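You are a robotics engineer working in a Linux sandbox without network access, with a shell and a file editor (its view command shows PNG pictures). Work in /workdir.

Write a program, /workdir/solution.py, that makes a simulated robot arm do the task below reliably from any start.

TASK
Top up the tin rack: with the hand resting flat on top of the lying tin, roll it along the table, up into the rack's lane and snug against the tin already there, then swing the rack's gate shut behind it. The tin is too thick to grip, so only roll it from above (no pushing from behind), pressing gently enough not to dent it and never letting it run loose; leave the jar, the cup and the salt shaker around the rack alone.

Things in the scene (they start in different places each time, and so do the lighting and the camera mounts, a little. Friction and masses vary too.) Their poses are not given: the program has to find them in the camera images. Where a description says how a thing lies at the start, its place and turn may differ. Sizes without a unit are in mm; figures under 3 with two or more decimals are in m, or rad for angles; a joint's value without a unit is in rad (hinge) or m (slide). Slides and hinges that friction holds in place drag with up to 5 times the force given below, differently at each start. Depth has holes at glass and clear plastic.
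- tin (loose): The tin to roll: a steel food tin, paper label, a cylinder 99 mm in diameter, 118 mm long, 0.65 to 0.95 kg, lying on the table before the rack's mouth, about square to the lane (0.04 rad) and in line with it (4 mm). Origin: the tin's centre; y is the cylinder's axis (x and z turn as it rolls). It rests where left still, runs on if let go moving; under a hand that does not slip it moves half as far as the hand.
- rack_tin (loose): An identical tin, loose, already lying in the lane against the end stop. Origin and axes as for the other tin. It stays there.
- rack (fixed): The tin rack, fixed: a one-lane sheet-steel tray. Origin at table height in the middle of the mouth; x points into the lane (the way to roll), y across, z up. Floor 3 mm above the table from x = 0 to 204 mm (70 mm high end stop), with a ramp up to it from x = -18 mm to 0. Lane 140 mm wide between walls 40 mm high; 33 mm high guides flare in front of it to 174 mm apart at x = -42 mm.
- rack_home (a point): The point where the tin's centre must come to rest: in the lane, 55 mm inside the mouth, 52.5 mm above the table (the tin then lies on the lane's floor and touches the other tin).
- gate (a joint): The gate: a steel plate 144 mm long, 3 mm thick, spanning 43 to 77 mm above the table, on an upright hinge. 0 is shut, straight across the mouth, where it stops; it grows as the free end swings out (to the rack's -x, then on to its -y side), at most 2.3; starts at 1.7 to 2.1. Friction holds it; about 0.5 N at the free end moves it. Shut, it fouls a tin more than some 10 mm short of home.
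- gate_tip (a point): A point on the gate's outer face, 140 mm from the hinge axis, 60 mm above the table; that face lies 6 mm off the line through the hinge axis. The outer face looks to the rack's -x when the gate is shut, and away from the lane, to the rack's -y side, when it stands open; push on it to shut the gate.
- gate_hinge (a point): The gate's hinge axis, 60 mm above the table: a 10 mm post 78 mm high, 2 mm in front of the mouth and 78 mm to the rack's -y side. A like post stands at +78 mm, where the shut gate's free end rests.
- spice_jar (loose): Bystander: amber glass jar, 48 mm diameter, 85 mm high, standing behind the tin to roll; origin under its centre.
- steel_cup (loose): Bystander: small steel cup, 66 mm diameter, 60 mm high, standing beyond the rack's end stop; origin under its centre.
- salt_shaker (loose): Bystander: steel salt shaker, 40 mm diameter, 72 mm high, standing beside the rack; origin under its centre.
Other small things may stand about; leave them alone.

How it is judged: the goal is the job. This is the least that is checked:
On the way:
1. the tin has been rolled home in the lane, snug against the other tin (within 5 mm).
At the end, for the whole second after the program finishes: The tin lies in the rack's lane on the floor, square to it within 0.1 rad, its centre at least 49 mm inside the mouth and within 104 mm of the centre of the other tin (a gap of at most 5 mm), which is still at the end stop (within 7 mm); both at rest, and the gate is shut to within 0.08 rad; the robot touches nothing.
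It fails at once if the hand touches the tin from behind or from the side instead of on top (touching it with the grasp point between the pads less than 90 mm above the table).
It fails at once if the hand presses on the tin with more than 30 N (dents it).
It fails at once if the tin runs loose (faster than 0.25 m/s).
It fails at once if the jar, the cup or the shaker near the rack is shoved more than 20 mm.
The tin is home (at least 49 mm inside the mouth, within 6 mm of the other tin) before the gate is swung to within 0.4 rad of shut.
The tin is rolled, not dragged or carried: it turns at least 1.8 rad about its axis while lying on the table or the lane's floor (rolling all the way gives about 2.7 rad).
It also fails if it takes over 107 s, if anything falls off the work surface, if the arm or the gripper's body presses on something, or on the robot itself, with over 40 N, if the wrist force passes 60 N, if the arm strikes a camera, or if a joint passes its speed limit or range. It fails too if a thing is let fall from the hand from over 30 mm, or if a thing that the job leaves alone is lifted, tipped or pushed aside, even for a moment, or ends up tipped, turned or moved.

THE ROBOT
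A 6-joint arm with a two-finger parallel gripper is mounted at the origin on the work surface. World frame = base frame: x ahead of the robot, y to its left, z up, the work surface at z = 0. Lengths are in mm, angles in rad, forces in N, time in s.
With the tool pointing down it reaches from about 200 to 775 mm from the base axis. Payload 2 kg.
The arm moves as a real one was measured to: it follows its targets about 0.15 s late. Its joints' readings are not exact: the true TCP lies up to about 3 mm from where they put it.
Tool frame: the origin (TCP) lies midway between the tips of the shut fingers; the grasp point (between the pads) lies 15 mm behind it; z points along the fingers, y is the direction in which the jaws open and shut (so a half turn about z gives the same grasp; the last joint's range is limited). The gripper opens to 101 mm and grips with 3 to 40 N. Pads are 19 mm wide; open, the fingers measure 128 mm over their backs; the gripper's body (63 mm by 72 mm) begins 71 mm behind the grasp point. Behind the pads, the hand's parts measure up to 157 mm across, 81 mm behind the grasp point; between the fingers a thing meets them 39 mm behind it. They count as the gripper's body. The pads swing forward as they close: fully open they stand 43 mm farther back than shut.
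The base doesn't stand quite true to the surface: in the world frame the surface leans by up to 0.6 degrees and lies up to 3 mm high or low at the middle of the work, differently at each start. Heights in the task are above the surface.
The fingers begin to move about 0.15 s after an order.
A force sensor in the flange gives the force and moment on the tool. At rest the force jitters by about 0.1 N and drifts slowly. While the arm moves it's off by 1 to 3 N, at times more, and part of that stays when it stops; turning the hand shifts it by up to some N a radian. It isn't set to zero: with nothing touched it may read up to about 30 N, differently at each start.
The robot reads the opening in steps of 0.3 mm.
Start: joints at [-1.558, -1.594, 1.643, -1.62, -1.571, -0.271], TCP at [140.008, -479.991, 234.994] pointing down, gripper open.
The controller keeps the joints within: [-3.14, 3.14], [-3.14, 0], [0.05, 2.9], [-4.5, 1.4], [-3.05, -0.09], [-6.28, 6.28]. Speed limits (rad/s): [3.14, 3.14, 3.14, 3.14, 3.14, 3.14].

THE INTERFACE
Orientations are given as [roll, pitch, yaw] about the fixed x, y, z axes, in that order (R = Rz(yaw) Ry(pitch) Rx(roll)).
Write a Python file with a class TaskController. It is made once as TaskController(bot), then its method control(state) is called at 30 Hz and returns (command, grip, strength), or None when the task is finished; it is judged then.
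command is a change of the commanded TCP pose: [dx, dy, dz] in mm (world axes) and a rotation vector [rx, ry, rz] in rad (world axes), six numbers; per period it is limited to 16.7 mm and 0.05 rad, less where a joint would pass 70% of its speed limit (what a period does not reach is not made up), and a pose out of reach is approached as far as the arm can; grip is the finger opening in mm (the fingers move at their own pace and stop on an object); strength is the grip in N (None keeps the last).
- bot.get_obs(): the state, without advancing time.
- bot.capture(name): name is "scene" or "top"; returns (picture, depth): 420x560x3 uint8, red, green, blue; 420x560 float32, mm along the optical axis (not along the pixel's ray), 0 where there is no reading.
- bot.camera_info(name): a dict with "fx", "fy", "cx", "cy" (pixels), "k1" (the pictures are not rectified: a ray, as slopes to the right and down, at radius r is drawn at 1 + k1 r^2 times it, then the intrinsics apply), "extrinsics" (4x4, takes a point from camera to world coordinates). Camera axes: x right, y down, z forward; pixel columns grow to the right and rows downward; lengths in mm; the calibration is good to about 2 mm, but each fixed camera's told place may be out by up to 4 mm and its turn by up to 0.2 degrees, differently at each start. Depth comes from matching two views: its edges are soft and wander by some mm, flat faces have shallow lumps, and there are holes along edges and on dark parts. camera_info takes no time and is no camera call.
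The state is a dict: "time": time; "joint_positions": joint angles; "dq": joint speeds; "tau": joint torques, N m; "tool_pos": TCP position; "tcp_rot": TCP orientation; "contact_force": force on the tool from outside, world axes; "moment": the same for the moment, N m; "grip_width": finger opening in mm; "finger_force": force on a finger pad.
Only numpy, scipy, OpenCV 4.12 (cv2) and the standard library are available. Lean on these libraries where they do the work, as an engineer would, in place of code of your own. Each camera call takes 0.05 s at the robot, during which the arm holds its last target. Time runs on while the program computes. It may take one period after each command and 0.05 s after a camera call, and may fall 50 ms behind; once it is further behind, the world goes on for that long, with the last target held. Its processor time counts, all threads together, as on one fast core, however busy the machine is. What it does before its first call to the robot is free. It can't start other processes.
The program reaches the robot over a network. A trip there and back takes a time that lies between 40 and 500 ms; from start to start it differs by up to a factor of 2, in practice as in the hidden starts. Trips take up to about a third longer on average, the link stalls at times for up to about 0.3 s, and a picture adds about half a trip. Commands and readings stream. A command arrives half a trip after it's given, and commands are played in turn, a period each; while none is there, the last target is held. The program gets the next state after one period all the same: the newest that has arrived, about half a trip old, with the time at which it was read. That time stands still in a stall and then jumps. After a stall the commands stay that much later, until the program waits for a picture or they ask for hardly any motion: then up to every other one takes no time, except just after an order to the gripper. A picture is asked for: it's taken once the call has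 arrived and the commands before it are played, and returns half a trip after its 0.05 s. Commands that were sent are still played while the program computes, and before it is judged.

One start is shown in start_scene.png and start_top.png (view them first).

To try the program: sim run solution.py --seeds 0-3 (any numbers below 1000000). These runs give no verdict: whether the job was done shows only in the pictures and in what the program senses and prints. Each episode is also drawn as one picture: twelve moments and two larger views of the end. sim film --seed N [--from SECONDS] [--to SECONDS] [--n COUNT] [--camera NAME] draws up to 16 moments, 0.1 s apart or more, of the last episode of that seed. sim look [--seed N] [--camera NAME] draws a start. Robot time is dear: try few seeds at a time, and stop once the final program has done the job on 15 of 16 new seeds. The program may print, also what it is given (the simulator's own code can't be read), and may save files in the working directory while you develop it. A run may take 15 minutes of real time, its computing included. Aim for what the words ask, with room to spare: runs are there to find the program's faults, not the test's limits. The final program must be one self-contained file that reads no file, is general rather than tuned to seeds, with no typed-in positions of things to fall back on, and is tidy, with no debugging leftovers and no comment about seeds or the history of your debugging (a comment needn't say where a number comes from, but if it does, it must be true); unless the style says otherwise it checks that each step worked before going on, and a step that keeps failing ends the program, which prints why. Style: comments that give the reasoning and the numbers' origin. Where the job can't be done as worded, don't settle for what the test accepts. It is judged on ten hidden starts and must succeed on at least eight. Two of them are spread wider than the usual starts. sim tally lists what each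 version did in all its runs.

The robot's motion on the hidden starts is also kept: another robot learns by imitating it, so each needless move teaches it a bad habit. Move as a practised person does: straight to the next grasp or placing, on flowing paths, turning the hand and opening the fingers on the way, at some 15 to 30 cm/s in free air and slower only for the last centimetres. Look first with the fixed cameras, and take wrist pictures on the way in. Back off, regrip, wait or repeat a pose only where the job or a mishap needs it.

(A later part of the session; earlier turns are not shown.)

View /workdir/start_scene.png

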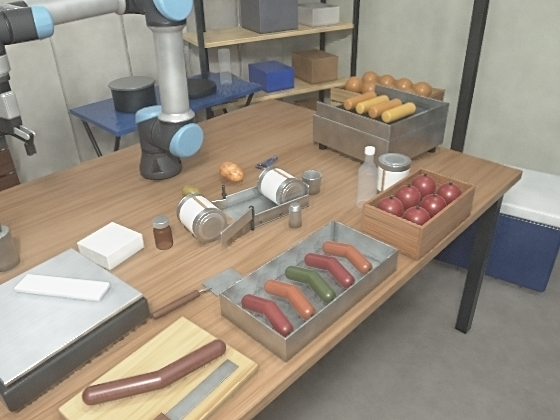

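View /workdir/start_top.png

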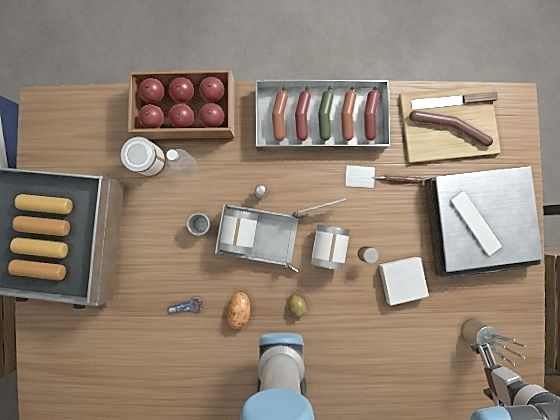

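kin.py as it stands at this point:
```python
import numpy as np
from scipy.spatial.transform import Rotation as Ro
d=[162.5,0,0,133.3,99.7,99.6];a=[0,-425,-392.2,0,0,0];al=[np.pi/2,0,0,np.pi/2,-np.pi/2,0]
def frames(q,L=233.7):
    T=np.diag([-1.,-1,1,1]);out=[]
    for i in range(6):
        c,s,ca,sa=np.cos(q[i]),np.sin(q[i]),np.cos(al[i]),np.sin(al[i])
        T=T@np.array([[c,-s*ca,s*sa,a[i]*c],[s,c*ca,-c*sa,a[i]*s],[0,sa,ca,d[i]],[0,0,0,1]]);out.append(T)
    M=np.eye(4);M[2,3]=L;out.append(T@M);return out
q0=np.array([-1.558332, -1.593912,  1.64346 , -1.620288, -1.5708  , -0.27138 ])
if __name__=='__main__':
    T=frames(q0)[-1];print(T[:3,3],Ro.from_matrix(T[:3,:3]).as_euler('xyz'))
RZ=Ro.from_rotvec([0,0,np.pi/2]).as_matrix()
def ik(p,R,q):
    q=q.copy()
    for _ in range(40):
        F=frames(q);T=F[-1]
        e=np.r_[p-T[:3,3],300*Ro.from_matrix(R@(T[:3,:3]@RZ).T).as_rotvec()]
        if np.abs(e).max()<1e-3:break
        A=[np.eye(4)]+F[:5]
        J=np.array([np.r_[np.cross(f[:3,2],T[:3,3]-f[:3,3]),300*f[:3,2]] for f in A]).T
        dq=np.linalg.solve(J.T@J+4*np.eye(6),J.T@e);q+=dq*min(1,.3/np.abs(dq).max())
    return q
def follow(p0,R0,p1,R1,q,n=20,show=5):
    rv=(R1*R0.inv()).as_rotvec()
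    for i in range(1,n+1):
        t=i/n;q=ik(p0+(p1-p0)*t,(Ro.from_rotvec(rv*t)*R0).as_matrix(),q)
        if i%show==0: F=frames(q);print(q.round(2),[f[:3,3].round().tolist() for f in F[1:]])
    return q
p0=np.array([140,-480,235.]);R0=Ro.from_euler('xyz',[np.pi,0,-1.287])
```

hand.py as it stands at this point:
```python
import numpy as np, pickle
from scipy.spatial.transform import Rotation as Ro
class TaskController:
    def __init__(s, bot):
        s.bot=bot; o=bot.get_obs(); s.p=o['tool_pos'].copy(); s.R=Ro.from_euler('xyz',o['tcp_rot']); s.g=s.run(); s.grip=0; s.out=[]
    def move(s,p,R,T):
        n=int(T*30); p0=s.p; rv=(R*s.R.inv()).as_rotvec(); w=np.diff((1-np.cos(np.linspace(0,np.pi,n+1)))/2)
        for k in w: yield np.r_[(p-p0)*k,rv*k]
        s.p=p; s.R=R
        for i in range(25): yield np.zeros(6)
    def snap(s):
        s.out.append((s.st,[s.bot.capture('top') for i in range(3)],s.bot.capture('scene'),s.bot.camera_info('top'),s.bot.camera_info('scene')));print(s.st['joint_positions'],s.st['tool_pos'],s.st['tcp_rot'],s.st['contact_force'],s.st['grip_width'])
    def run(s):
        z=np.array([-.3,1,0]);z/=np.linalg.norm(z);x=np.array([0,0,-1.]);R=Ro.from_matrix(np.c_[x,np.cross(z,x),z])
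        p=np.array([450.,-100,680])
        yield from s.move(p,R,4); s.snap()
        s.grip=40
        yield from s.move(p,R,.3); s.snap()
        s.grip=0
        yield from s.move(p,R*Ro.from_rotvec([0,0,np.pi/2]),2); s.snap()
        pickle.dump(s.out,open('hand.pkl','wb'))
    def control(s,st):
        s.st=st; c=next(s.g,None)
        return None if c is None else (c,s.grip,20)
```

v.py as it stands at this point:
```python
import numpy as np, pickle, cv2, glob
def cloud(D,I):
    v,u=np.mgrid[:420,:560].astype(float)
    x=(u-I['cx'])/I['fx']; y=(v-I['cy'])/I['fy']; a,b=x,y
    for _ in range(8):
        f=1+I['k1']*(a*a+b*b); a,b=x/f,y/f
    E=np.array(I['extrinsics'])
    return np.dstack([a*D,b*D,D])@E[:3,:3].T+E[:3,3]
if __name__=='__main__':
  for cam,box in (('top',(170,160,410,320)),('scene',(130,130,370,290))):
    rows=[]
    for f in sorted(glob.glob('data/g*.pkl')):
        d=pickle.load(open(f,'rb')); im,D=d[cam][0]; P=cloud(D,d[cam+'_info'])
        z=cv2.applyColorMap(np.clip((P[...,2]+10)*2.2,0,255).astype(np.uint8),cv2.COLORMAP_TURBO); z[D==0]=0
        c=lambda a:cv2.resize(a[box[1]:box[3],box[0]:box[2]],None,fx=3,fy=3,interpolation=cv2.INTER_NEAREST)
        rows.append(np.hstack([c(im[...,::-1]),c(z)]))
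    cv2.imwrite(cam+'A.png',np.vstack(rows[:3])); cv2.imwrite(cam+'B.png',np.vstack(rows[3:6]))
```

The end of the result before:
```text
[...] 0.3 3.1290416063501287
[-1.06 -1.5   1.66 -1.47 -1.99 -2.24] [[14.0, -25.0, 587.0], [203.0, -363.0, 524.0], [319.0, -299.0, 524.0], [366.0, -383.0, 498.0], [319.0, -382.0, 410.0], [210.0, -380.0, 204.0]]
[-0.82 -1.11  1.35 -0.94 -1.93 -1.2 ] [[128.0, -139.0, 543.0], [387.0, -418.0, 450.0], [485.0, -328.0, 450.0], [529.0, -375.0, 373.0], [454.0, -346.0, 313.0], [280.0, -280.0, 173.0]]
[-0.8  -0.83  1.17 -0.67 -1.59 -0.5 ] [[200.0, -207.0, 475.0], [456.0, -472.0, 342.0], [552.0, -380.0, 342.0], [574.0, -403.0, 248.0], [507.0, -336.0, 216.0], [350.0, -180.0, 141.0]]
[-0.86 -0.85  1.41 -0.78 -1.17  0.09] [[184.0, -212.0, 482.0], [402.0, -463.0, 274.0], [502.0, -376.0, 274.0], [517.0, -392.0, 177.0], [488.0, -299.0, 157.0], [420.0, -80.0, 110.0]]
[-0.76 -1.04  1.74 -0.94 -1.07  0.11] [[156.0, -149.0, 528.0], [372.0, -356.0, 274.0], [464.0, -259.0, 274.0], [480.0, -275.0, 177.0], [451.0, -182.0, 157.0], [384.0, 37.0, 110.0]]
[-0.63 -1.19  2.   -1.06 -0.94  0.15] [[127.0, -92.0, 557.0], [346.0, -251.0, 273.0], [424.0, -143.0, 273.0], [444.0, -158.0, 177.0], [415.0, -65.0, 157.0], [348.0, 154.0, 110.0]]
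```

```bash
cd /workdir; python3 -c "
from kin import *
z=np.array([.8,-.6,0]);x=np.array([0,0,1.]);
for s in (1,-1):
  R=Ro.from_matrix(np.c_[s*x,np.cross(z,s*x),z]);print((R*R0.inv()).magnitude())
  follow(p0,R0,np.array([640,-140,780.]),R,q0,show=2)
"
```

```text
1.6709630793299592
[-1.51 -1.75  1.69 -1.64 -1.49  2.88] [[-5.0, 78.0, 580.0], [20.0, -313.0, 605.0], [153.0, -305.0, 605.0], [159.0, -403.0, 619.0], [168.0, -416.0, 520.0], [190.0, -446.0, 289.0]]
[-1.44 -1.89  1.72 -1.68 -1.41  2.91] [[-17.0, 132.0, 566.0], [32.0, -251.0, 633.0], [164.0, -234.0, 633.0], [176.0, -329.0, 661.0], [195.0, -354.0, 566.0], [240.0, -412.0, 344.0]]
[-1.35 -1.99  1.73 -1.74 -1.36  2.97] [[-37.0, 170.0, 550.0], [44.0, -199.0, 653.0], [174.0, -171.0, 653.0], [193.0, -259.0, 695.0], [222.0, -295.0, 606.0], [290.0, -378.0, 398.0]]
[-1.23 -2.06  1.73 -1.85 -1.36  3.06] [[-67.0, 188.0, 538.0], [58.0, -161.0, 664.0], [183.0, -117.0, 664.0], [211.0, -194.0, 721.0], [250.0, -239.0, 641.0], [340.0, -344.0, 453.0]]
[-1.05 -2.08  1.72 -1.99 -1.41  3.17] [[-103.0, 180.0, 533.0], [79.0, -139.0, 671.0], [195.0, -73.0, 671.0], [230.0, -134.0, 741.0], [278.0, -187.0, 671.0], [390.0, -310.0, 507.0]]
[-0.84 -2.06  1.7  -2.17 -1.54  3.28] [[-132.0, 148.0, 538.0], [113.0, -127.0, 674.0], [213.0, -38.0, 674.0], [251.0, -81.0, 755.0], [308.0, -139.0, 698.0], [440.0, -276.0, 562.0]]
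[-0.63 -1.99  1.66 -2.35 -1.7   3.33] [[-140.0, 101.0, 551.0], [161.0, -116.0, 676.0], [239.0, -8.0, 676.0], [275.0, -35.0, 765.0], [340.0, -97.0, 721.0], [490.0, -242.0, 617.0]]
[-0.44 -1.89  1.61 -2.53 -1.85  3.32] [[-122.0, 57.0, 566.0], [218.0, -103.0, 677.0], [275.0, 18.0, 677.0], [304.0, 4.0, 772.0], [374.0, -59.0, 742.0], [540.0, -208.0, 671.0]]
[-0.3  -1.77  1.52 -2.72 -1.96  3.25] [[-82.0, 25.0, 579.0], [281.0, -87.0, 678.0], [320.0, 41.0, 678.0], [336.0, 36.0, 776.0], [412.0, -27.0, 761.0], [590.0, -174.0, 725.0]]
[-0.2  -1.63  1.39 -2.9  -2.01  3.14] [[-26.0, 5.0, 587.0], [347.0, -71.0, 680.0], [373.0, 60.0, 680.0], [373.0, 60.0, 780.0], [453.0, 0.0, 780.0], [640.0, -140.0, 780.0]]
2.6905673680414295
[-1.57 -1.6   1.5  -1.38 -1.4  -3.25] [[-0.0, 12.0, 587.0], [0.0, -379.0, 626.0], [134.0, -378.0, 626.0], [134.0, -478.0, 616.0], [151.0, -468.0, 519.0], [190.0, -446.0, 289.0]]
[-1.59 -1.62  1.41 -1.19 -1.22 -3.1 ] [[0.0, 21.0, 587.0], [-7.0, -363.0, 669.0], [127.0, -365.0, 669.0], [125.0, -463.0, 653.0], [159.0, -448.0, 560.0], [240.0, -412.0, 344.0]]
[-1.61 -1.67  1.37 -1.05 -1.03 -2.95] [[2.0, 42.0, 585.0], [-12.0, -333.0, 700.0], [121.0, -338.0, 700.0], [117.0, -435.0, 678.0], [169.0, -418.0, 594.0], [290.0, -378.0, 398.0]]
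[-1.62 -1.75  1.39 -0.97 -0.84 -2.79] [[4.0, 76.0, 581.0], [-13.0, -290.0, 718.0], [120.0, -297.0, 718.0], [115.0, -393.0, 694.0], [182.0, -379.0, 622.0], [340.0, -344.0, 453.0]]
[-1.6  -1.87  1.47 -0.99 -0.65 -2.55] [[4.0, 125.0, 569.0], [-7.0, -236.0, 723.0], [126.0, -240.0, 723.0], [123.0, -338.0, 705.0], [203.0, -330.0, 646.0], [390.0, -310.0, 508.0]]
[-1.54 -2.02  1.61 -1.26 -0.47 -2.08] [[-6.0, 183.0, 546.0], [6.0, -176.0, 702.0], [139.0, -172.0, 702.0], [143.0, -271.0, 712.0], [231.0, -272.0, 667.0], [440.0, -276.0, 562.0]]
[-1.36 -2.1   1.79 -2.08 -0.47 -1.18] [[-44.0, 211.0, 529.0], [33.0, -155.0, 648.0], [163.0, -127.0, 648.0], [177.0, -194.0, 720.0], [271.0, -208.0, 689.0], [490.0, -242.0, 617.0]]
[-1.01 -2.03  1.79 -2.66 -0.88 -0.5 ] [[-101.0, 161.0, 543.0], [101.0, -162.0, 636.0], [214.0, -91.0, 636.0], [227.0, -111.0, 733.0], [321.0, -140.0, 714.0], [540.0, -208.0, 671.0]]
[-0.56 -1.88  1.66 -2.85 -1.48 -0.19] [[-109.0, 68.0, 568.0], [216.0, -134.0, 652.0], [286.0, -21.0, 652.0], [293.0, -25.0, 752.0], [382.0, -70.0, 744.0], [590.0, -174.0, 725.0]]
[-0.2  -1.63  1.39 -2.9  -2.01  0.  ] [[-26.0, 5.0, 587.0], [347.0, -71.0, 680.0], [373.0, 60.0, 680.0], [373.0, 60.0, 780.0], [453.0, 0.0, 780.0], [640.0, -140.0, 780.0]]
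```

```bash
cd /workdir; sed -i 's/z=np.array(\[-.3,1,0\])/z=np.array([.8,-.6,0])/; s/x=np.array(\[0,0,-1.\])/x=np.array([0,0,1.])/; s/\[450.,-100,680\]/[640.,-140,780]/' hand.py; sim run hand.py --seeds 0
cat > hv.py <<'E'
from v import *
from scipy.spatial.transform import Rotation as Ro
rows=[]
for st,caps,sc,I,_ in pickle.load(open('hand.pkl','rb')):
    R=Ro.from_euler('xyz',st['tcp_rot']).as_matrix()
    im=caps[0][0];D=np.median([c[1] for c in caps],0);P=cloud(D,I);L=(P-st['tool_pos'])@R
    h=P[...,2]-st['tool_pos'][2]
    z=cv2.applyColorMap(np.clip(h*6,0,255).astype(np.uint8),cv2.COLORMAP_TURBO); z[D==0]=0
    c=lambda a:cv2.resize(a[20:290,190:460],None,fx=2.5,fy=2.5)
    rows.append(np.vstack([c(im[...,::-1]),c(z)]))
    for s in range(5,-240,-5):
        m=(abs(L[...,2]-s)<2.5)&(h>-15)&(D>0)&(np.hypot(L[...,0],L[...,1])<90)
        k=1 if abs(R[2,0])>.5 else 0
        if m.sum()>3: print(s,'top %.1f'%np.percentile(h[m],90),'w %.0f %.0f'%(L[m][:,k].min(),L[m][:,k].max()),end=' | ')
    print('\n')
cv2.imwrite('hand.png',np.hstack(rows))
E
python3 hv.py
```

View /workdir/hand.png

```text
seed 0: ran (13.24 s, 0.05 s of it while the program computed)
  peaks (forces smoothed over 0.04 s; joint_speed as a share of its limit): {'wrist_N': 0.43, 'joint_speed': 0.39}
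  printed:
    [-2.027520e-01 -1.635156e+00  1.395984e+00 -2.902440e+00 -2.011620e+00
      3.600000e-05] [ 640.03011427 -140.04683915  779.99005299] [-1.19429008 -1.57074874 -2.59087824] [  5.47794667   5.5409647  -21.3117233 ] 0.0
    [-2.027040e-01 -1.635156e+00  1.396008e+00 -2.902440e+00 -2.011632e+00
      4.800000e-05] [ 640.03896842 -140.02025087  779.97367404] [-1.6620072  -1.57075012 -2.12312513] [  5.65270155   5.61573741 -20.98637832] 40.119
    [-0.202728 -1.63518   1.395888 -2.90226  -2.01168   1.570872] [ 640.00645638 -140.0443996   780.01700056] [-1.57083309e+00  5.83247408e-05 -2.21440800e+00] [  7.01102062   7.53947689 -13.2970672 ] 0.0
seed 0 drawn, picture: /workdir/pics/film_8_0.png
1 run
5 top 1.9 w -13 9 | 0 top 10.1 w -13 12 | -5 top 15.3 w -14 12 | -10 top 15.4 w -13 13 | -15 top 15.3 w -13 12 | -20 top 15.3 w -15 12 | -25 top 15.4 w -17 15 | -30 top 15.2 w -20 20 | -35 top 13.9 w -22 17 | -40 top 11.4 w -28 26 | -45 top 13.6 w -29 26 | -50 top 15.3 w -28 27 | -55 top 15.1 w -28 25 | -60 top 15.1 w -28 26 | -65 top 15.0 w -27 26 | -70 top 14.8 w -26 26 | -75 top 14.8 w -26 24 | -80 top 14.9 w -26 24 | -85 top 15.0 w -26 24 | -90 top 14.6 w -27 25 | -95 top 17.1 w -27 26 | -100 top 18.5 w -31 30 | -105 top 18.8 w -33 32 | -110 top 18.7 w -33 32 | -115 top 18.5 w -35 33 | -120 top 18.5 w -33 31 | -125 top 18.5 w -35 34 | -130 top 18.4 w -37 35 | -135 top 19.6 w -36 32 | -140 top 22.0 w -38 35 | -145 top 22.2 w -36 35 | -150 top 22.3 w -36 33 | -155 top 22.2 w -37 35 | -160 top 22.2 w -37 38 | -165 top 22.3 w -37 37 | -170 top 22.2 w -37 35 | -175 top 22.0 w -36 34 | -180 top 22.0 w -36 35 | -185 top 22.1 w -36 35 | -190 top 22.0 w -37 35 | -195 top 21.3 w -34 33 | -200 top 21.0 w -28 26 | -205 top 20.9 w -27 23 | -210 top 21.1 w -27 23 | -215 top 20.9 w -27 23 | -220 top 28.2 w -29 25 | -225 top 34.3 w -32 28 | -230 top 34.3 w -31 30 | -235 top 33.1 w -32 27 | 

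0 top 0.3 w -33 22 | -5 top 9.3 w -33 33 | -10 top 15.1 w -32 32 | -15 top 15.3 w -34 31 | -20 top 15.7 w -33 31 | -25 top 15.2 w -36 30 | -30 top 15.4 w -38 34 | -35 top 15.2 w -41 34 | -40 top 14.2 w -42 40 | -45 top 11.5 w -43 40 | -50 top 12.2 w -46 43 | -55 top 14.7 w -49 47 | -60 top 14.9 w -48 44 | -65 top 14.8 w -47 42 | -70 top 15.0 w -43 39 | -75 top 15.0 w -41 37 | -80 top 14.8 w -39 35 | -85 top 14.7 w -37 33 | -90 top 14.7 w -35 32 | -95 top 16.9 w -34 29 | -100 top 18.6 w -31 27 | -105 top 18.8 w -32 29 | -110 top 18.7 w -34 34 | -115 top 18.5 w -33 34 | -120 top 18.5 w -35 32 | -125 top 18.4 w -35 35 | -130 top 18.5 w -35 35 | -135 top 19.6 w -38 36 | -140 top 22.2 w -38 35 | -145 top 22.3 w -37 36 | -150 top 22.3 w -37 35 | -155 top 22.1 w -37 35 | -160 top 22.1 w -36 36 | -165 top 22.1 w -36 34 | -170 top 22.2 w -36 36 | -175 top 22.0 w -37 36 | -180 top 22.0 w -37 34 | -185 top 22.0 w -36 34 | -190 top 21.9 w -36 34 | -195 top 21.3 w -33 33 | -200 top 21.1 w -27 24 | -205 top 21.1 w -27 24 | -210 top 21.0 w -26 26 | -215 top 20.9 w -26 25 | -220 top 28.6 w -27 24 | -225 top 34.4 w -31 29 | -230 top 34.3 w -32 30 | -235 top 32.7 w -33 28 | 

5 top 0.3 w -10 3 | 0 top 12.3 w -11 9 | -5 top 18.3 w -11 9 | -10 top 18.6 w -11 9 | -15 top 18.3 w -11 8 | -20 top 18.6 w -11 8 | -25 top 19.4 w -11 7 | -30 top 21.3 w -10 8 | -35 top 23.5 w -10 7 | -40 top 26.1 w -9 9 | -45 top 28.1 w -11 8 | -50 top 30.6 w -10 7 | -55 top 31.1 w -12 7 | -60 top 29.1 w -12 7 | -65 top 27.4 w -12 9 | -70 top 26.7 w -12 7 | -75 top 27.3 w -12 8 | -80 top 26.0 w -11 9 | -85 top 27.1 w -10 11 | -90 top 26.6 w -12 13 | -95 top 29.0 w -14 13 | -100 top 31.1 w -14 14 | -105 top 33.2 w -14 13 | -110 top 35.5 w -13 15 | -115 top 37.1 w -14 15 | -120 top 38.3 w -14 14 | -125 top 38.3 w -13 13 | -130 top 38.3 w -13 12 | -135 top 38.6 w -15 18 | -140 top 40.0 w -17 18 | -145 top 40.2 w -17 18 | -150 top 40.0 w -17 17 | -155 top 40.0 w -18 16 | -160 top 40.1 w -18 16 | -165 top 40.0 w -18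 17 | -170 top 40.2 w -18 18 | -175 top 39.9 w -18 15 | -180 top 39.8 w -18 16 | -185 top 39.8 w -19 16 | -190 top 39.7 w -19 16 | -195 top 38.6 w -18 15 | -200 top 31.6 w -17 16 | -205 top 29.8 w -18 14 | -210 top 29.7 w -17 14 | -215 top 29.8 w -17 14 | -220 top 31.8 w -20 24 | -225 top 34.5 w -30 28 | -230 top 34.3 w -31 29 | -235 top 33.5 w -33 26 |
```

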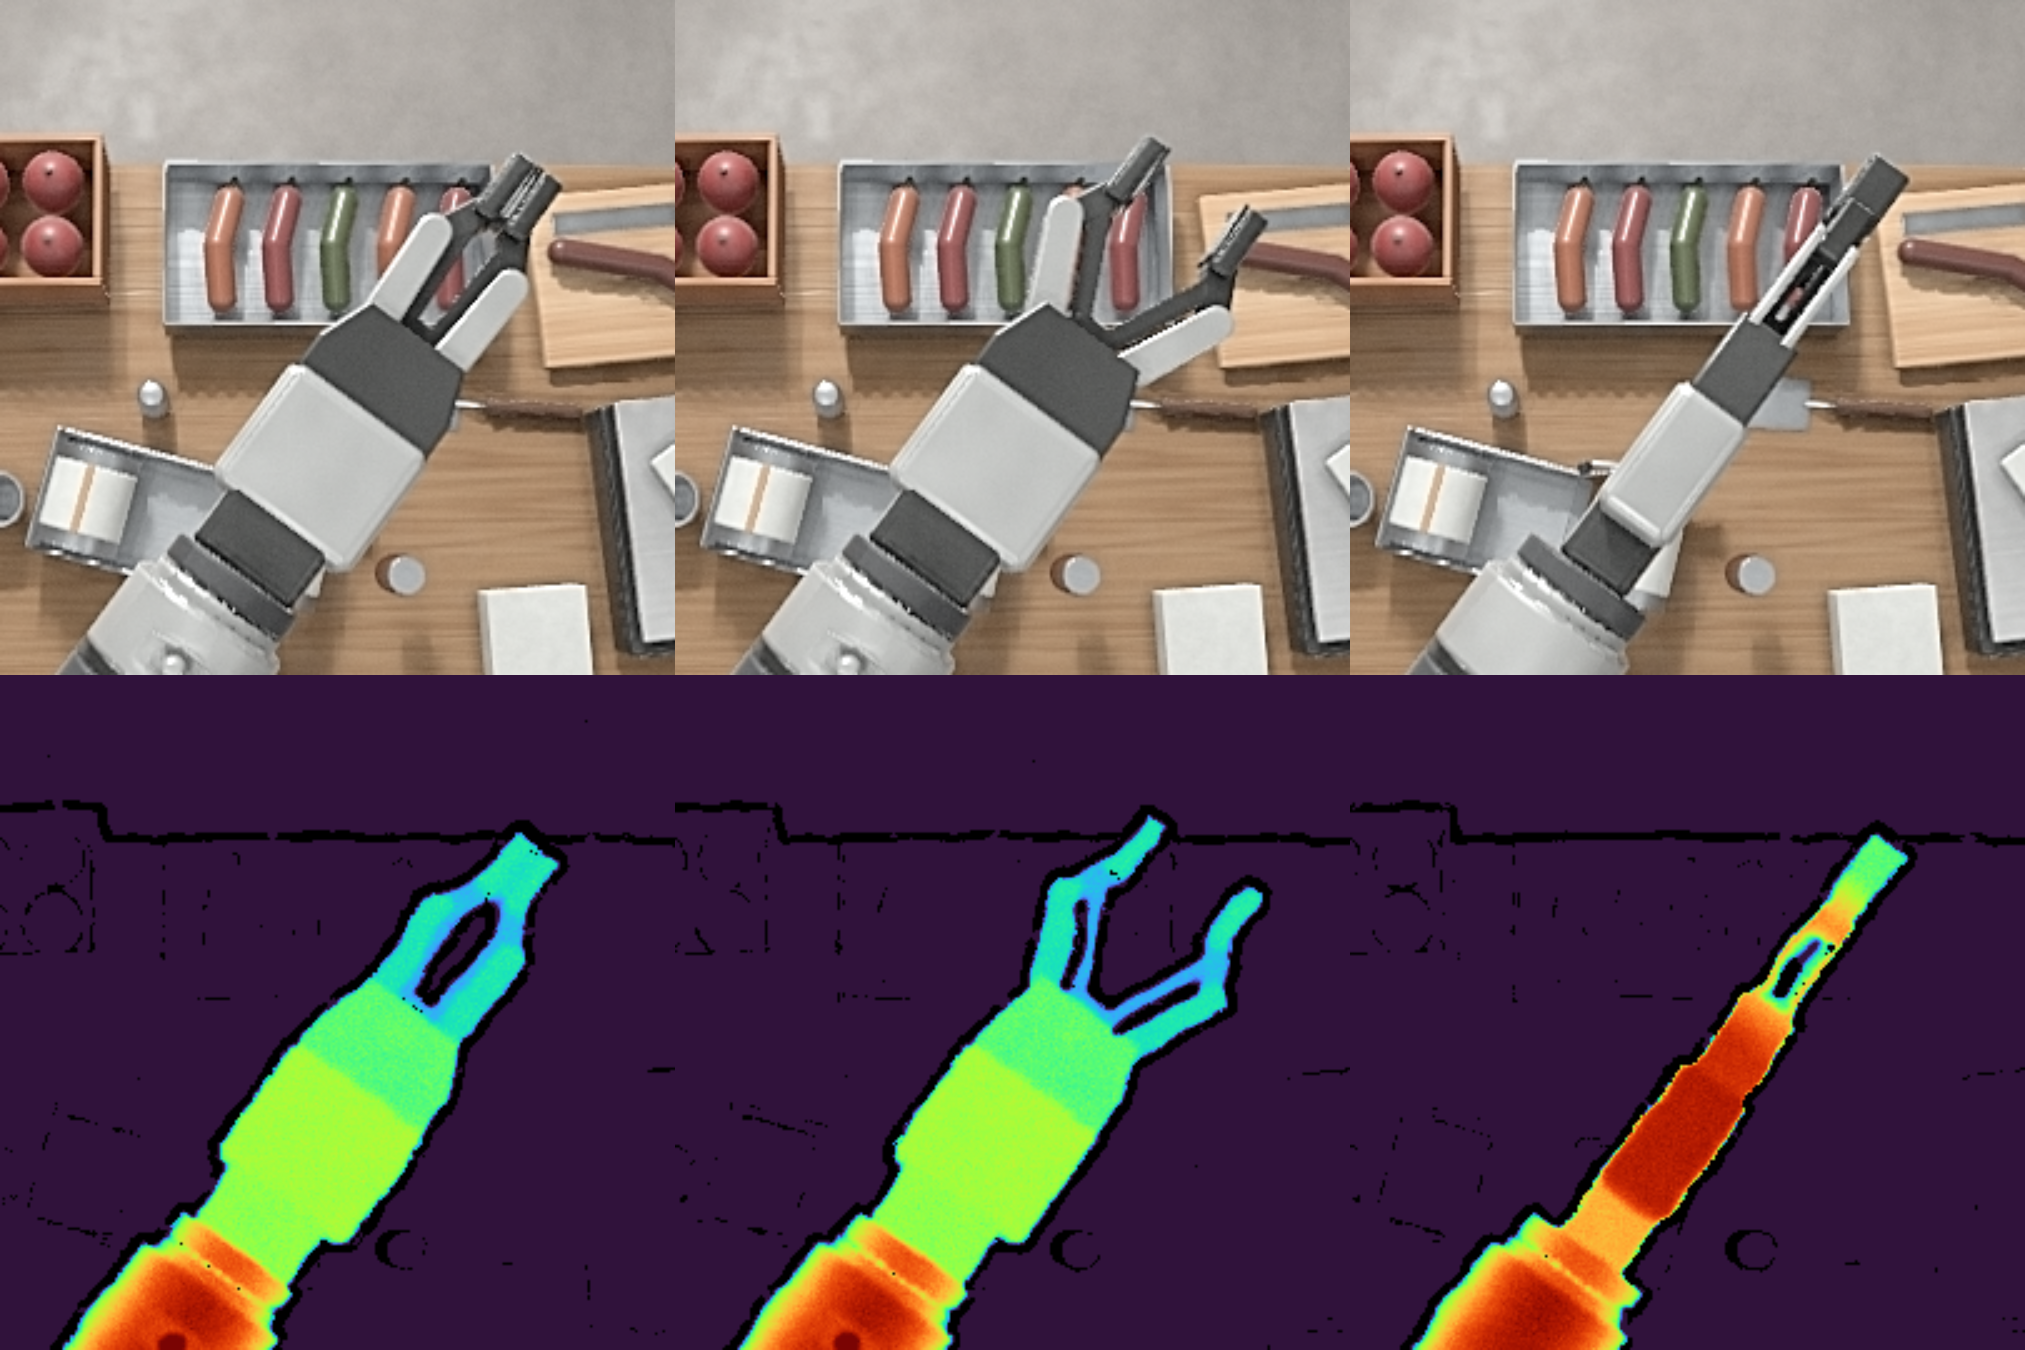

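```bash
cd /workdir; cat > per.py <<'E'
import numpy as np, cv2
from scipy import ndimage, optimize

TIN_R, TIN_LEN = 49.5, 118.0
FLOOR, RAMP_LEN, LANE_LEN = 3.0, 18.0, 204.0
WALL_Y = 71.0
HINGE = np.array([-2.0, -78.0])
GATE_LEN, GATE_FACE = 144.0, 6.0

class Failure(Exception): pass

def unit(a): return np.array([np.cos(a), np.sin(a)])

class Camera:
    def __init__(self, info):
        v, u = np.mgrid[:420, :560]
        K = np.array([[info['fx'], 0, info['cx']], [0, info['fy'], info['cy']], [0, 0, 1]])
        px = np.dstack([u, v]).reshape(-1, 1, 2).astype(float)
        s = cv2.undistortPoints(px, K, np.array([info['k1'], 0, 0, 0])).reshape(420, 560, 2)
        E = np.asarray(info['extrinsics'])
        self.rays = np.dstack([s, np.ones((420, 560))]) @ E[:3, :3].T
        self.origin = E[:3, 3]
    def points(self, depth):
        return self.origin + self.rays * np.where(depth > 0, depth, np.nan)[..., None]

def fit_table(P, centre, radius):
    p = P[::3, ::3].reshape(-1, 3)
    p = p[(np.linalg.norm(p[:, :2] - centre, axis=1) < radius) & (abs(p[:, 2]) < 25)]
    A = np.c_[p[:, :2], np.ones(len(p))]
    c = np.array([0, 0, np.median(p[:, 2])])
    for tol in (8, 5, 3, 3):
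        k = abs(A @ c - p[:, 2]) < tol
        c = np.linalg.lstsq(A[k], p[k, 2], rcond=None)[0]
    return c

def fit_tin(p):
    c = p[:, :2].mean(0)
    best=None
    for a in np.arange(0,np.pi,np.pi/12):
        e=np.median(abs(np.hypot((p[:,:2]-c)@unit(a),p[:,2]-np.percentile(p[:,2],90)+TIN_R)-TIN_R))
        if best is None or e<best[0]: best=(e,a)
    x=np.array([0,best[1],np.percentile(p[:,2],90)-TIN_R])
    for _ in range(2):
        q=p[(abs((p[:,:2]-c)@unit(x[1]+np.pi/2))<TIN_LEN/2-10)&(abs((p[:,:2]-c)@unit(x[1])-x[0])<38)]
        if len(q)<100: return None
        f=lambda x:np.hypot((q[:,:2]-c)@unit(x[1])-x[0],q[:,2]-x[2])-TIN_R
        r=optimize.least_squares(f,x,loss='soft_l1',x_scale=[1,.02,1]);x=r.x
    return c+x[0]*unit(x[1]),x[1],x[2],np.sqrt(np.mean(r.fun**2))

def find_tins(Q):
    lab,n=ndimage.label(cv2.morphologyEx(((Q[...,2]>78)&(Q[...,2]<115)).astype(np.uint8),cv2.MORPH_OPEN,np.ones((3,3))))
    out=[]
    for i in np.flatnonzero(np.bincount(lab.ravel())[1:]>500)+1:
        p=Q[lab==i]
        size=sorted(cv2.minAreaRect(p[:,:2].astype(np.float32))[1])
        if 65<size[0]<115 and 100<size[1]<140:
            t=fit_tin(p)
            if t: out.append(t+(size,))
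    return out
if __name__=='__main__':
    import glob,pickle,time
    np.set_printoptions(precision=2,suppress=True)
    for f in sorted(glob.glob('data/g*.pkl')):
        d=pickle.load(open(f,'rb'));print(f)
        for cam in ('top','scene'):
          C=Camera(d[cam+'_info'])
          for im,D in d[cam]:
            t=time.time();P=C.points(D);c=fit_table(P,np.array([450,0]),330);Q=P.copy();Q[...,2]-=P[...,:2]@c[:2]+c[2]
            T=find_tins(Q);print(' ',cam,c[:2]*57.3,'%.1f'%(c@[450,0,1]),[np.r_[t[0],t[1]*57.3,t[2],t[3],t[4]] for t in T],'%.1f'%np.linalg.norm(T[0][0]-T[-1][0]) if T else '')
E
python3 per.py | sed 's/array//g'
```

```text
data/g0_47276.pkl
  top [-0.46  0.24] 4.1 [([553.33, -60.81, 105.79,  47.13,   2.3 ,  78.08, 117.38]), ([492.96, 197.01, 105.22,  49.4 ,   2.09,  79.21, 120.41])] 264.8
  top [-0.52  0.26] 3.9 [([552.68, -62.91, 104.23,  47.32,   2.37,  76.78, 118.68]), ([492.41, 196.36, 102.59,  49.98,   2.  ,  81.6 , 119.19])] 266.2
  scene [-0.27  0.16] -2.1 [([563.4 , -64.9 , 107.12,  46.38,   2.11,  74.77, 139.54])] 0.0
  scene [-0.26  0.1 ] -2.5 [([566.07, -64.31, 102.99,  47.5 ,   2.69,  87.87, 136.47])] 0.0
data/g1_47785.pkl
  top [-0.06  0.39] 5.9 [([525.06, 160.29,  74.17,  51.92,   2.25,  84.62, 116.68]), ([462.56, -72.78,  73.58,  47.46,   1.94,  79.3 , 118.92])] 241.3
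  top [0.01 0.36] 5.9 [([904.93, 199.35,  -0.33,  55.32,   6.28,  85.15, 130.98]), ([905.38, 292.22,  35.28,  56.26,   6.52,  68.27, 122.1 ]), ([526.02, 160.07,  73.5 ,  51.45,   2.26,  85.56, 117.84]), ([462.58, -72.8 ,  74.65,  47.9 ,   2.07,  78.29, 117.06])] 519.4
  scene [-0.4   0.53] 11.9 [] 
  scene [-0.34  0.38] 11.3 [] 
data/g2_47335.pkl
  top [0.59 0.11] -1.3 [([486.09, -54.09,  89.91,  47.79,   2.27,  76.48, 114.24]), ([473.77, 227.61,  92.52,  50.23,   2.15,  80.31, 117.67])] 282.0
  top [0.57 0.07] -0.9 [([903.94, 373.86,   7.56,  52.59,   6.46,  84.22, 107.63]), ([904.36, 276.51,   2.36,  53.57,   5.92,  74.01, 114.74]), ([485.55, -54.28,  90.04,  47.9 ,   2.14,  76.51, 114.24]), ([474.4 , 225.5 ,  93.21,  50.32,   2.2 ,  77.69, 117.95])] 454.4
  scene [0.41 0.11] -3.3 [([495.52, -55.94,  89.64,  44.75,   2.63,  70.9 , 138.02])] 0.0
  scene [0.46 0.2 ] -3.4 [([492.76, -55.39,  91.  ,  45.38,   2.15,  74.43, 138.51])] 0.0
data/g3_47012.pkl
  top [0.23 0.49] -1.6 [([909.98, 379.52,  20.24,  55.05,   6.56,  71.38, 103.22]), ([530.23, 216.38,  78.72,  50.1 ,   2.17,  83.54, 114.51]), ([474.79, -32.53,  78.26,  48.89,   2.2 ,  79.33, 116.8 ])] 599.3
  top [0.3  0.46] -1.6 [([532.86, 216.05,  76.78,  50.07,   2.25,  82.81, 114.83]), ([475.31, -32.53,  76.85,  48.56,   2.07,  77.69, 114.9 ])] 255.2
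  scene [-0.1   1.06] 0.7 [] 
  scene [0.18 0.71] 0.3 [] 
data/g4_47175.pkl
  top [0.02 0.53] -3.3 [([903.55, 199.01,  -0.83,  54.89,   6.47,  84.31, 122.43]), ([558.14, 215.75,  86.67,  51.81,   2.18,  85.27, 112.72]), ([529.98, -63.04,  78.6 ,  47.7 ,   2.14,  78.17, 119.77])] 456.3
  top [0.08 0.5 ] -3.3 [([905.76, 374.07,   4.02,  53.65,   5.94,  80.14, 118.84]), ([558.95, 217.53,  83.12,  51.11,   2.1 ,  84.26, 114.56]), ([529.25, -62.38,  80.72,  47.79,   2.16,  79.74, 117.49])] 576.4
  scene [0.12 0.62] 1.1 [([542.47, -70.65,  82.7 ,  45.11,   3.17,  72.07, 132.35])] 0.0
  scene [-0.05  0.57] 0.7 [([543.34, -68.59,  84.28,  46.97,   3.72,  75.15, 134.63])] 0.0
data/g5_47049.pkl
  top [-0.42 -0.07] -1.9 [([590.15, 303.8 ,  74.99,  50.43,   2.67,  78.61, 117.75]), ([531.94,  57.52,  78.88,  48.52,   2.2 ,  80.25, 119.86])] 253.1
  top [-0.33  0.02] -1.9 [([589.28, 301.55,  78.44,  49.57,   2.37,  81.06, 116.83]), ([531.8 ,  57.94,  80.02,  48.09,   2.22,  79.99, 118.75])] 250.3
  scene [-0.51  0.03] 8.3 [([544.28,  53.5 ,  76.62,  47.11,   3.98,  72.75, 135.81])] 0.0
  scene [-0.4 -0.2] 8.1 []
```

```bash
cd /workdir; cat > ortho.py <<'E'
from per import *
import glob,pickle
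def proj(I,p):
    E=np.array(I['extrinsics']);c=(p-E[:3,3])@E[:3,:3];s=c[...,:2]/c[...,2:];s=s*(1+I['k1']*(s**2).sum(-1,keepdims=True));return s*[I['fx'],I['fy']]+[I['cx'],I['cy']]
rows=[]
for f in sorted(glob.glob('data/g*.pkl')):
    d=pickle.load(open(f,'rb'));I=d['top_info'];C=Camera(I);im,D=d['top'][0]
    P=C.points(D);c=fit_table(P,np.array([450,0]),330);Q=P.copy();Q[...,2]-=P[...,:2]@c[:2]+c[2]
    T=sorted([t for t in find_tins(Q) if t[3]<4],key=lambda t:t[0][1]);u=T[1][0]-T[0][0];u/=np.linalg.norm(u);v=np.array([-u[1],u[0]]);o=T[1][0]-154.5*u
    X,Y=np.meshgrid(np.arange(-190,220,.5),np.arange(100,-130,-.5));xy=o+X[...,None]*u+Y[...,None]*v
    uv=proj(I,np.dstack([xy,xy@c[:2]+c[2]+50])).astype(np.float32)
    rows.append(cv2.remap(im[...,::-1],uv[...,0],uv[...,1],cv2.INTER_CUBIC))
cv2.imwrite('o.png',np.hstack([np.vstack(rows[:3]),np.vstack(rows[3:])]))
E
python3 ortho.py
```

View /workdir/o.png

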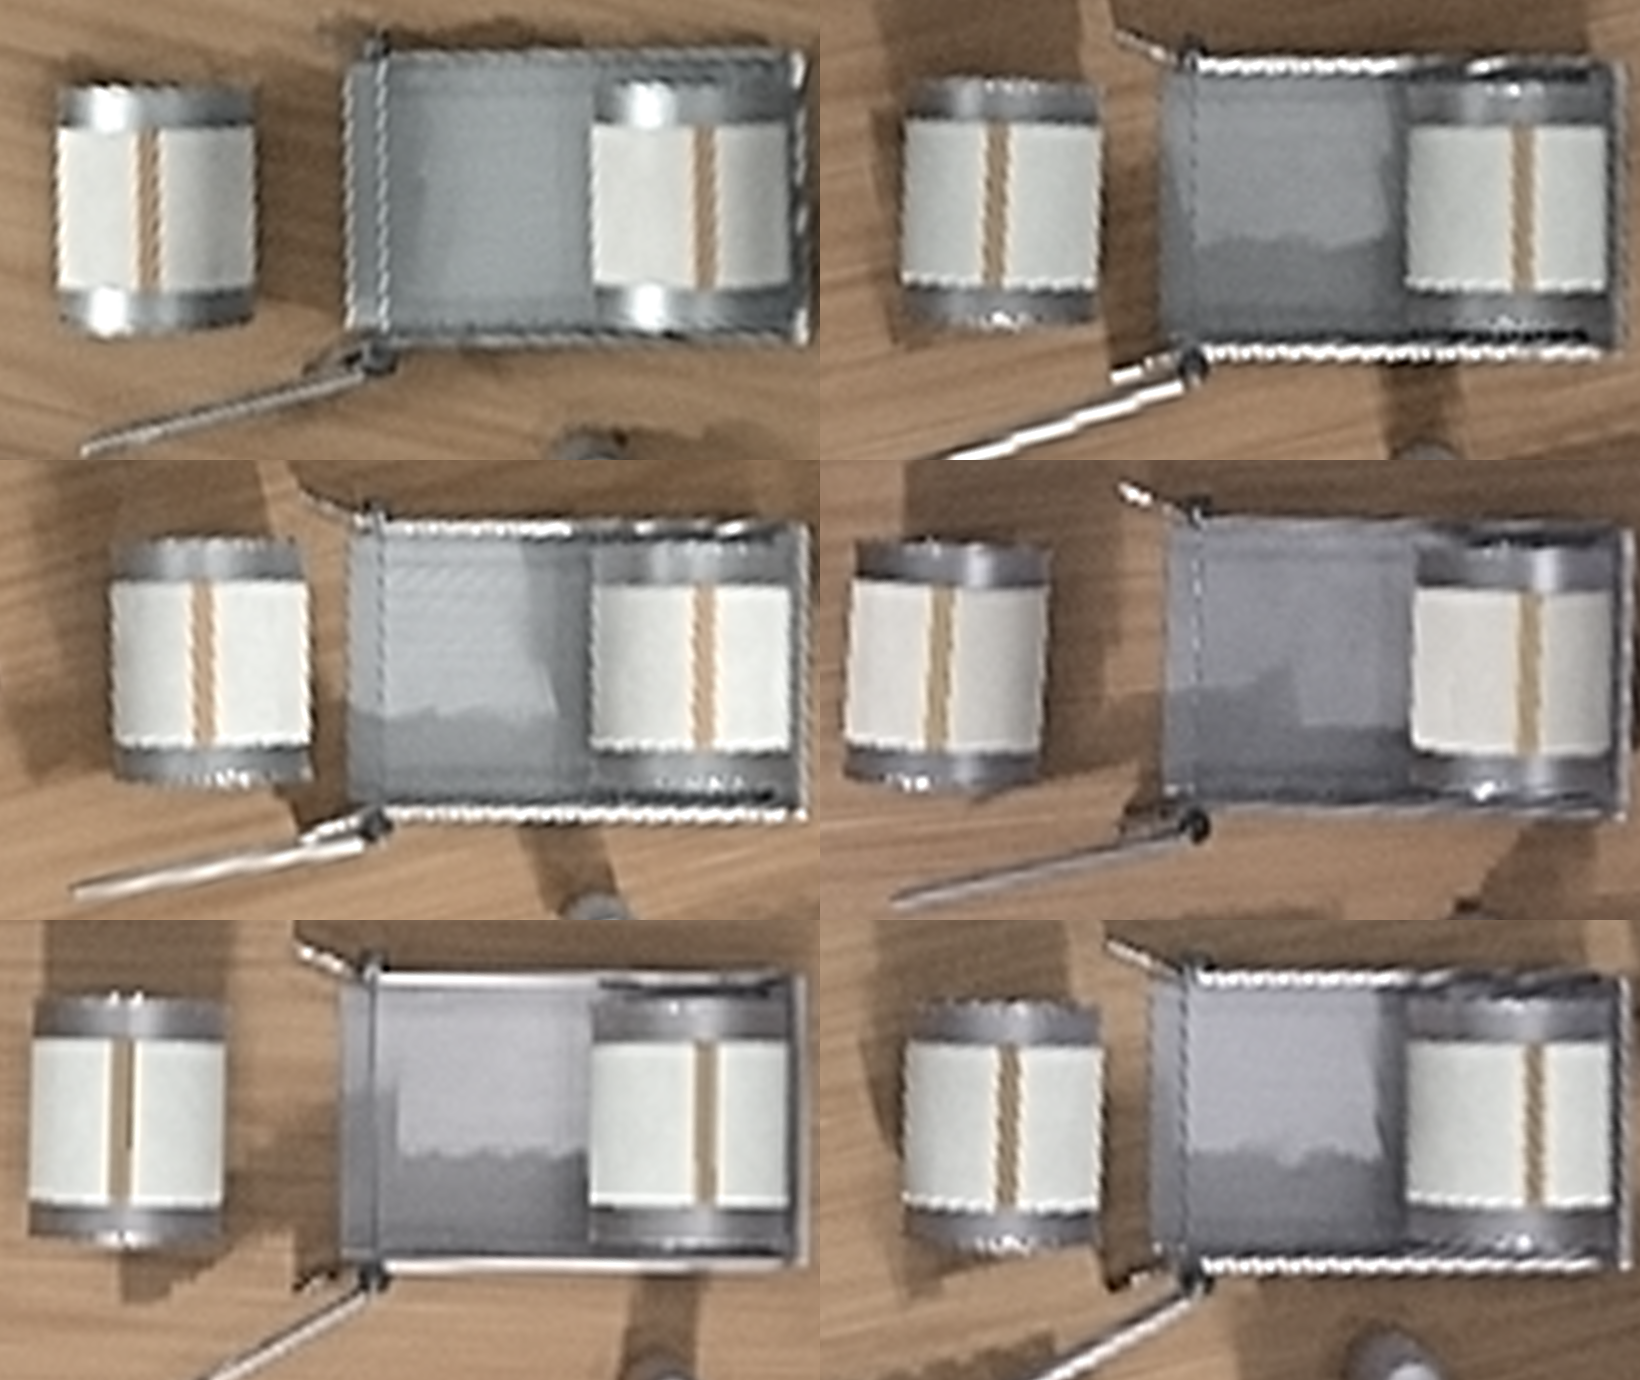

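```bash
cd /workdir; python3 - <<'E'
s=open('per.py').read().split("if __name__")[0]
s=s.replace("""        self.origin = E[:3, 3]
""","""        self.origin = E[:3, 3]
        self.E,self.info=E,info
    def project(self,p):
        I=self.info;c=(p-self.origin)@self.E[:3,:3];s=c[...,:2]/c[...,2:]
        return s*(1+I['k1']*(s**2).sum(-1,keepdims=True))*[I['fx'],I['fy']]+[I['cx'],I['cy']]
""")
s+='''
def outline(cam, x, z):
    c=np.r_[x[:2],z];u=np.r_[unit(x[2]),0];v=np.array([-u[1],u[0],0]);up=np.array([0,0,1.])
    d=cam.origin-c;view=np.arctan2(d@u,d[2]);pts=[];nrm=[]
    for sg in (1,-1):
        a=view+sg*np.arccos(TIN_R/np.hypot(d@u,d[2]));n=np.sin(a)*u+np.cos(a)*up
        for y in np.linspace(-32,32,22): pts.append(c+x[4]*n+y*v);nrm.append(n)
        for a in view+np.r_[np.linspace(-1,-.25,11),np.linspace(.25,1,11)]:
            pts.append(c+TIN_R*(np.sin(a)*u+np.cos(a)*up)+sg*x[3]*v);nrm.append(sg*v)
    return np.array(pts),np.array(nrm)
def fit_label(cam,img,xy,yaw,z):
    g=img.min(2).astype(np.float32);x=np.r_[xy,yaw,39,TIN_R]
    for reach in (9,5,4):
        p,n=outline(cam,x,z);t=np.arange(-reach,reach+.01,.25)
        def samp(o):
            uv=cam.project(p[:,None]+n[:,None]*(t+o)[:,None]).astype(np.float32)
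            return ndimage.map_coordinates(g,[uv[...,1],uv[...,0]],order=1)
        drop=samp(-2)-samp(2)
        w=np.clip(drop-.6*drop.max(1,keepdims=True),0,None)+1e-9
        e=p+n*((w@t)/w.sum(1))[:,None];k=drop.max(1)>15
        r=optimize.least_squares(lambda x:(((outline(cam,x,z)[0]-e)*n).sum(1))[k],x,loss='cauchy',f_scale=.7,x_scale=[1,1,.02,1,1]);x=r.x
    return x,np.median(abs(r.fun)),k.mean()
def see(cam,im,D):
    P=cam.points(D);c=fit_table(P,np.array([450,0]),330);Q=P.copy();Q[...,2]-=P[...,:2]@c[:2]+c[2]
    T=sorted([t for t in find_tins(Q) if t[3]<4],key=lambda t:t[0][1])
    return c,Q,[fit_label(cam,im,t[0],t[1],t[0]@c[:2]+c[2]+TIN_R+3*i) for i,t in enumerate(T)]
'''
open('per.py','w').write(s)
E
cat > t1.py <<'E'
from per import *
import glob,pickle,time
np.set_printoptions(precision=2,suppress=True,linewidth=200)
for f in sorted(glob.glob('data/g*.pkl')):
    d=pickle.load(open(f,'rb'));C=Camera(d['top_info'])
    for im,D in d['top']:
        t=time.time();c,Q,T=see(C,im,D);e=T[1][0][:2]-T[0][0][:2]
        print([(np.r_[x*[1,1,57.3,1,1],r,k]) for x,r,k in T],'%.1f %.2f %.2fs'%(np.hypot(*e),np.arctan2(e[1],e[0])*57.3,time.time()-t))
    print('   heights', [(y,np.nanpercentile(Q[(abs(Q[...,0]-480)<130)&(abs(Q[...,1]-y)<25)][:,2],99).round()) for y in range(-600,-150,50)])
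E
python3 t1.py | sed 's/array//g;s/np.float..//g'
```

```text
[([556.03, -61.84, 103.41,  38.95,  48.85,   0.24,   0.88]), ([493.62, 196.55, 103.92,  39.03,  48.23,   0.3 ,   0.89])] 265.8 103.59 0.21s
[([556.04, -61.89, 103.47,  38.96,  48.87,   0.26,   0.86]), ([493.65, 196.56, 103.88,  38.93,  48.24,   0.28,   0.89])] 265.9 103.58 0.27s
   heights [(-600, (103.0)), (-550, (105.0)), (-500, (103.0)), (-450, (90.0)), (-400, (49.0)), (-350, (50.0)), (-300, (47.0)), (-250, (8.0)), (-200, (87.0))]
[([464.57, -71.19,  75.77,  39.38,  48.84,   0.31,   1.  ]), ([528.43, 159.37,  74.94,  39.28,  48.65,   0.24,   1.  ])] 239.2 74.52 0.22s
[([464.58, -71.18,  75.83,  39.39,  48.83,   0.29,   1.  ]), ([528.42, 159.37,  74.96,  39.28,  48.64,   0.25,   1.  ])] 239.2 74.53 0.22s
   heights [(-600, (103.0)), (-550, (103.0)), (-500, (102.0)), (-450, (90.0)), (-400, (51.0)), (-350, (48.0)), (-300, (45.0)), (-250, (62.0)), (-200, (88.0))]
[([486.84, -53.14,  91.11,  39.74,  48.01,   0.08,   1.  ]), ([475.51, 226.46,  92.25,  39.37,  47.83,   0.24,   0.98])] 279.8 92.33 0.24s
[([486.83, -53.12,  91.12,  39.73,  48.01,   0.08,   1.  ]), ([475.49, 226.38,  92.3 ,  39.35,  47.83,   0.23,   0.98])] 279.7 92.33 0.24s
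   heights [(-600, (104.0)), (-550, (104.0)), (-500, (100.0)), (-450, (89.0)), (-400, (47.0)), (-350, (48.0)), (-300, (46.0)), (-250, (7.0)), (-200, (81.0))]
[([476.51, -31.62,  75.59,  39.35,  48.74,   0.27,   1.  ]), ([532.96, 213.69,  77.38,  39.34,  48.52,   0.23,   1.  ])] 251.7 77.05 0.22s
[([476.52, -31.61,  75.6 ,  39.35,  48.75,   0.25,   1.  ]), ([532.96, 213.71,  77.38,  39.31,  48.48,   0.2 ,   1.  ])] 251.7 77.05 0.22s
   heights [(-600, (105.0)), (-550, (104.0)), (-500, (102.0)), (-450, (91.0)), (-400, (49.0)), (-350, (50.0)), (-300, (46.0)), (-250, (6.0)), (-200, (41.0))]
[([531.12, -64.29,  81.18,  39.53,  48.9 ,   0.36,   1.  ]), ([561.75, 215.58,  83.06,  39.29,  48.55,   0.28,   0.97])] 281.5 83.76 0.25s
[([531.11, -64.28,  81.21,  39.54,  48.9 ,   0.39,   1.  ]), ([562.31, 221.03,  83.37,  39.27,  53.97,   0.37,   0.99])] 287.0 83.77 0.33s
   heights [(-600, (102.0)), (-550, (104.0)), (-500, (101.0)), (-450, (90.0)), (-400, (50.0)), (-350, (48.0)), (-300, (45.0)), (-250, (6.0)), (-200, (77.0))]
[([533.78,  56.81,  75.59,  39.44,  48.9 ,   0.27,   1.  ]), ([590.13, 302.36,  76.64,  39.31,  48.56,   0.2 ,   0.98])] 251.9 77.08 0.21s
[([533.77,  56.79,  75.6 ,  39.43,  48.89,   0.27,   1.  ]), ([590.04, 302.15,  76.64,  39.29,  48.55,   0.2 ,   0.98])] 251.7 77.09 0.22s
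   heights [(-600, (106.0)), (-550, (106.0)), (-500, (103.0)), (-450, (91.0)), (-400, (50.0)), (-350, (48.0)), (-300, (8.0)), (-250, (7.0)), (-200, (7.0))]
```

```bash
cd /workdir; cat per.py > exp1.py; cat >> exp1.py <<'E'
import pickle
from scipy.spatial.transform import Rotation as Ro
class TaskController:
    def __init__(s, bot):
        s.bot=bot; o=bot.get_obs(); s.p=o['tool_pos'].copy(); s.R=Ro.from_euler('xyz',o['tcp_rot']); s.g=s.run(); s.log=[];s.tag='a';s.pics=[]
    def move(s,p,R,T):
        n=int(T*30); p0=s.p; rv=(R*s.R.inv()).as_rotvec(); w=np.diff((1-np.cos(np.linspace(0,np.pi,n+1)))/2)
        for k in w: yield np.r_[(p-p0)*k,rv*k]
        s.R=R
    def wait(s,T):
        for i in range(int(T*30)): yield np.zeros(6)
    def F(s): return s.st['contact_force'][2]-s.f0[2]
    def run(s):
        cam=Camera(s.bot.camera_info('top'));c,Q,T=see(cam,*s.bot.capture('top'))
        x=T[0][0];u=np.r_[unit(x[2]),0];u[2]=u[:2]@c[:2];n=np.r_[-c[:2],1];al=.16
        t=u*np.cos(al)-n*np.sin(al);m=u*np.sin(al)+n*np.cos(al);R=Ro.from_matrix(np.c_[-m,np.cross(t,-m),t])
        C=np.r_[x[:2],x[:2]@c[:2]+c[2]+49.5];p=C+60.5*m+8*t;print(C,p,R.as_matrix())
        s.meta=(C,u,n,t,m)
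        yield from s.move(p+[0,0,120],R,4)
        yield from s.move(p+[0,0,12],R,1.5)
        s.tag='tare';yield from s.wait(1.2);s.f0=np.mean([l[1]['contact_force'] for l in s.log[-8:]],0)
        s.pics.append((s.st,s.bot.capture('top'),s.bot.camera_info('top')))
        s.tag='down'
        while s.F()<2.5: yield np.r_[0,0,-1.5/30,0,0,0]
        s.tag='hold';yield from s.wait(1.5);print(s.F(),s.p-p)
        for dz in (.3,-.3,-.2,.2):
            yield np.r_[0,0,dz,0,0,0]
            yield from s.wait(1);print(dz,s.F())
        s.tag='roll'
        v=(u+t)
        for i in range(30*28):
            yield np.r_[v*3/30+m*np.clip((s.F()-7)*.12,-1,2)/30,0,0,0]
            if i%60==0: pickle.dump((s.log,s.meta,s.f0,s.pics),open('exp1.pkl','wb'))
            if s.F()>22: break
        s.tag='hold';yield from s.wait(1)
        s.pics.append((s.st,s.bot.capture('top'),s.bot.camera_info('top')))
        s.tag='up';yield from s.move(s.p+[0,0,15],R,1);yield from s.wait(1.5)
        s.pics.append((s.st,s.bot.capture('top'),s.bot.camera_info('top')))
        pickle.dump((s.log,s.meta,s.f0,s.pics),open('exp1.pkl','wb'))
    def control(s,st):
        s.st=st; c=next(s.g,None)
        if c is None: return None
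        s.p=s.p+c[:3]; s.log.append((s.tag,st,s.p))
        return (c,0,20)
E
python3 -c "
from kin import *
for yaw in (-.3,0,.3):
  z=np.array([-np.sin(yaw)*.98,np.cos(yaw)*.98,-.2]);y=np.array([np.cos(yaw),np.sin(yaw),0])
  for sg in (1,-1):
    R=Ro.from_matrix(np.c_[np.cross(sg*y,z),sg*y,z]);print(yaw,R.as_matrix()[2,0],(R*R0.inv()).magnitude())
    q=follow(p0,R0,np.array([490,-50,230.]),R,q0,show=7)
"
```

```text
-0.3 0.9798040587804071 2.6920110259694856
[-1.69 -1.82  1.91 -1.36 -1.05  1.92] [[12.0, 102.0, 575.0], [-34.0, -286.0, 539.0], [98.0, -301.0, 539.0], [87.0, -396.0, 509.0], [139.0, -376.0, 426.0], [262.0, -329.0, 233.0]]
[-1.46 -1.62  1.96 -1.   -0.81  0.97] [[-3.0, 23.0, 587.0], [38.0, -346.0, 459.0], [171.0, -331.0, 459.0], [178.0, -393.0, 381.0], [240.0, -329.0, 336.0], [385.0, -179.0, 231.0]]
-0.3 -0.9798040587804071 1.470036907544311
[-1.35 -1.46  1.49 -1.14 -1.42 -3.06] [[10.0, -45.0, 585.0], [98.0, -427.0, 573.0], [228.0, -397.0, 573.0], [248.0, -484.0, 528.0], [252.0, -438.0, 440.0], [262.0, -329.0, 233.0]]
[-1.17 -1.35  1.55 -0.9  -1.1  -2.88] [[36.0, -86.0, 577.0], [185.0, -441.0, 498.0], [308.0, -389.0, 498.0], [332.0, -448.0, 421.0], [348.0, -368.0, 365.0], [385.0, -179.0, 232.0]]
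0 0.9798040587804068 2.922065031122433
[-1.66 -1.71  1.82 -1.26 -1.08  1.84] [[5.0, 59.0, 583.0], [-30.0, -330.0, 542.0], [103.0, -342.0, 542.0], [94.0, -433.0, 502.0], [145.0, -402.0, 422.0], [263.0, -329.0, 233.0]]
[-1.36 -1.43  1.77 -0.89 -0.91  0.89] [[12.0, -58.0, 583.0], [91.0, -419.0, 453.0], [221.0, -391.0, 453.0], [232.0, -442.0, 368.0], [278.0, -363.0, 327.0], [385.0, -179.0, 231.0]]
0 -0.9798040587804069 1.393914981301504
[-1.29 -1.43  1.45 -1.12 -1.49 -3.08] [[17.0, -58.0, 583.0], [125.0, -434.0, 574.0], [253.0, -398.0, 574.0], [278.0, -483.0, 529.0], [273.0, -437.0, 440.0], [262.0, -330.0, 233.0]]
[-1.07 -1.24  1.4  -0.82 -1.21 -2.92] [[67.0, -122.0, 564.0], [253.0, -462.0, 501.0], [370.0, -398.0, 501.0], [399.0, -452.0, 423.0], [395.0, -370.0, 365.0], [385.0, -179.0, 232.0]]
0.3 0.9798040587804071 3.1290416063501287
[-0.88 -1.34  1.42 -1.12 -2.   -1.74] [[62.0, -76.0, 576.0], [310.0, -378.0, 545.0], [413.0, -294.0, 545.0], [467.0, -360.0, 494.0], [406.0, -351.0, 416.0], [262.0, -330.0, 233.0]]
[-0.73 -0.82  0.9  -0.45 -1.6  -0.59] [[215.0, -192.0, 475.0], [508.0, -452.0, 447.0], [596.0, -352.0, 447.0], [624.0, -377.0, 354.0], [552.0, -318.0, 317.0], [385.0, -179.0, 231.0]]
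0.3 -0.9798040587804071 1.3695596046084475
[-1.24 -1.4   1.42 -1.11 -1.55  3.18] [[23.0, -67.0, 582.0], [152.0, -437.0, 575.0], [278.0, -393.0, 575.0], [307.0, -477.0, 529.0], [294.0, -433.0, 441.0], [262.0, -330.0, 233.0]]
[-0.97 -1.14  1.26 -0.75 -1.32  3.32] [[101.0, -146.0, 549.0], [322.0, -467.0, 503.0], [431.0, -391.0, 503.0], [465.0, -440.0, 423.0], [441.0, -362.0, 366.0], [385.0, -179.0, 232.0]]
```

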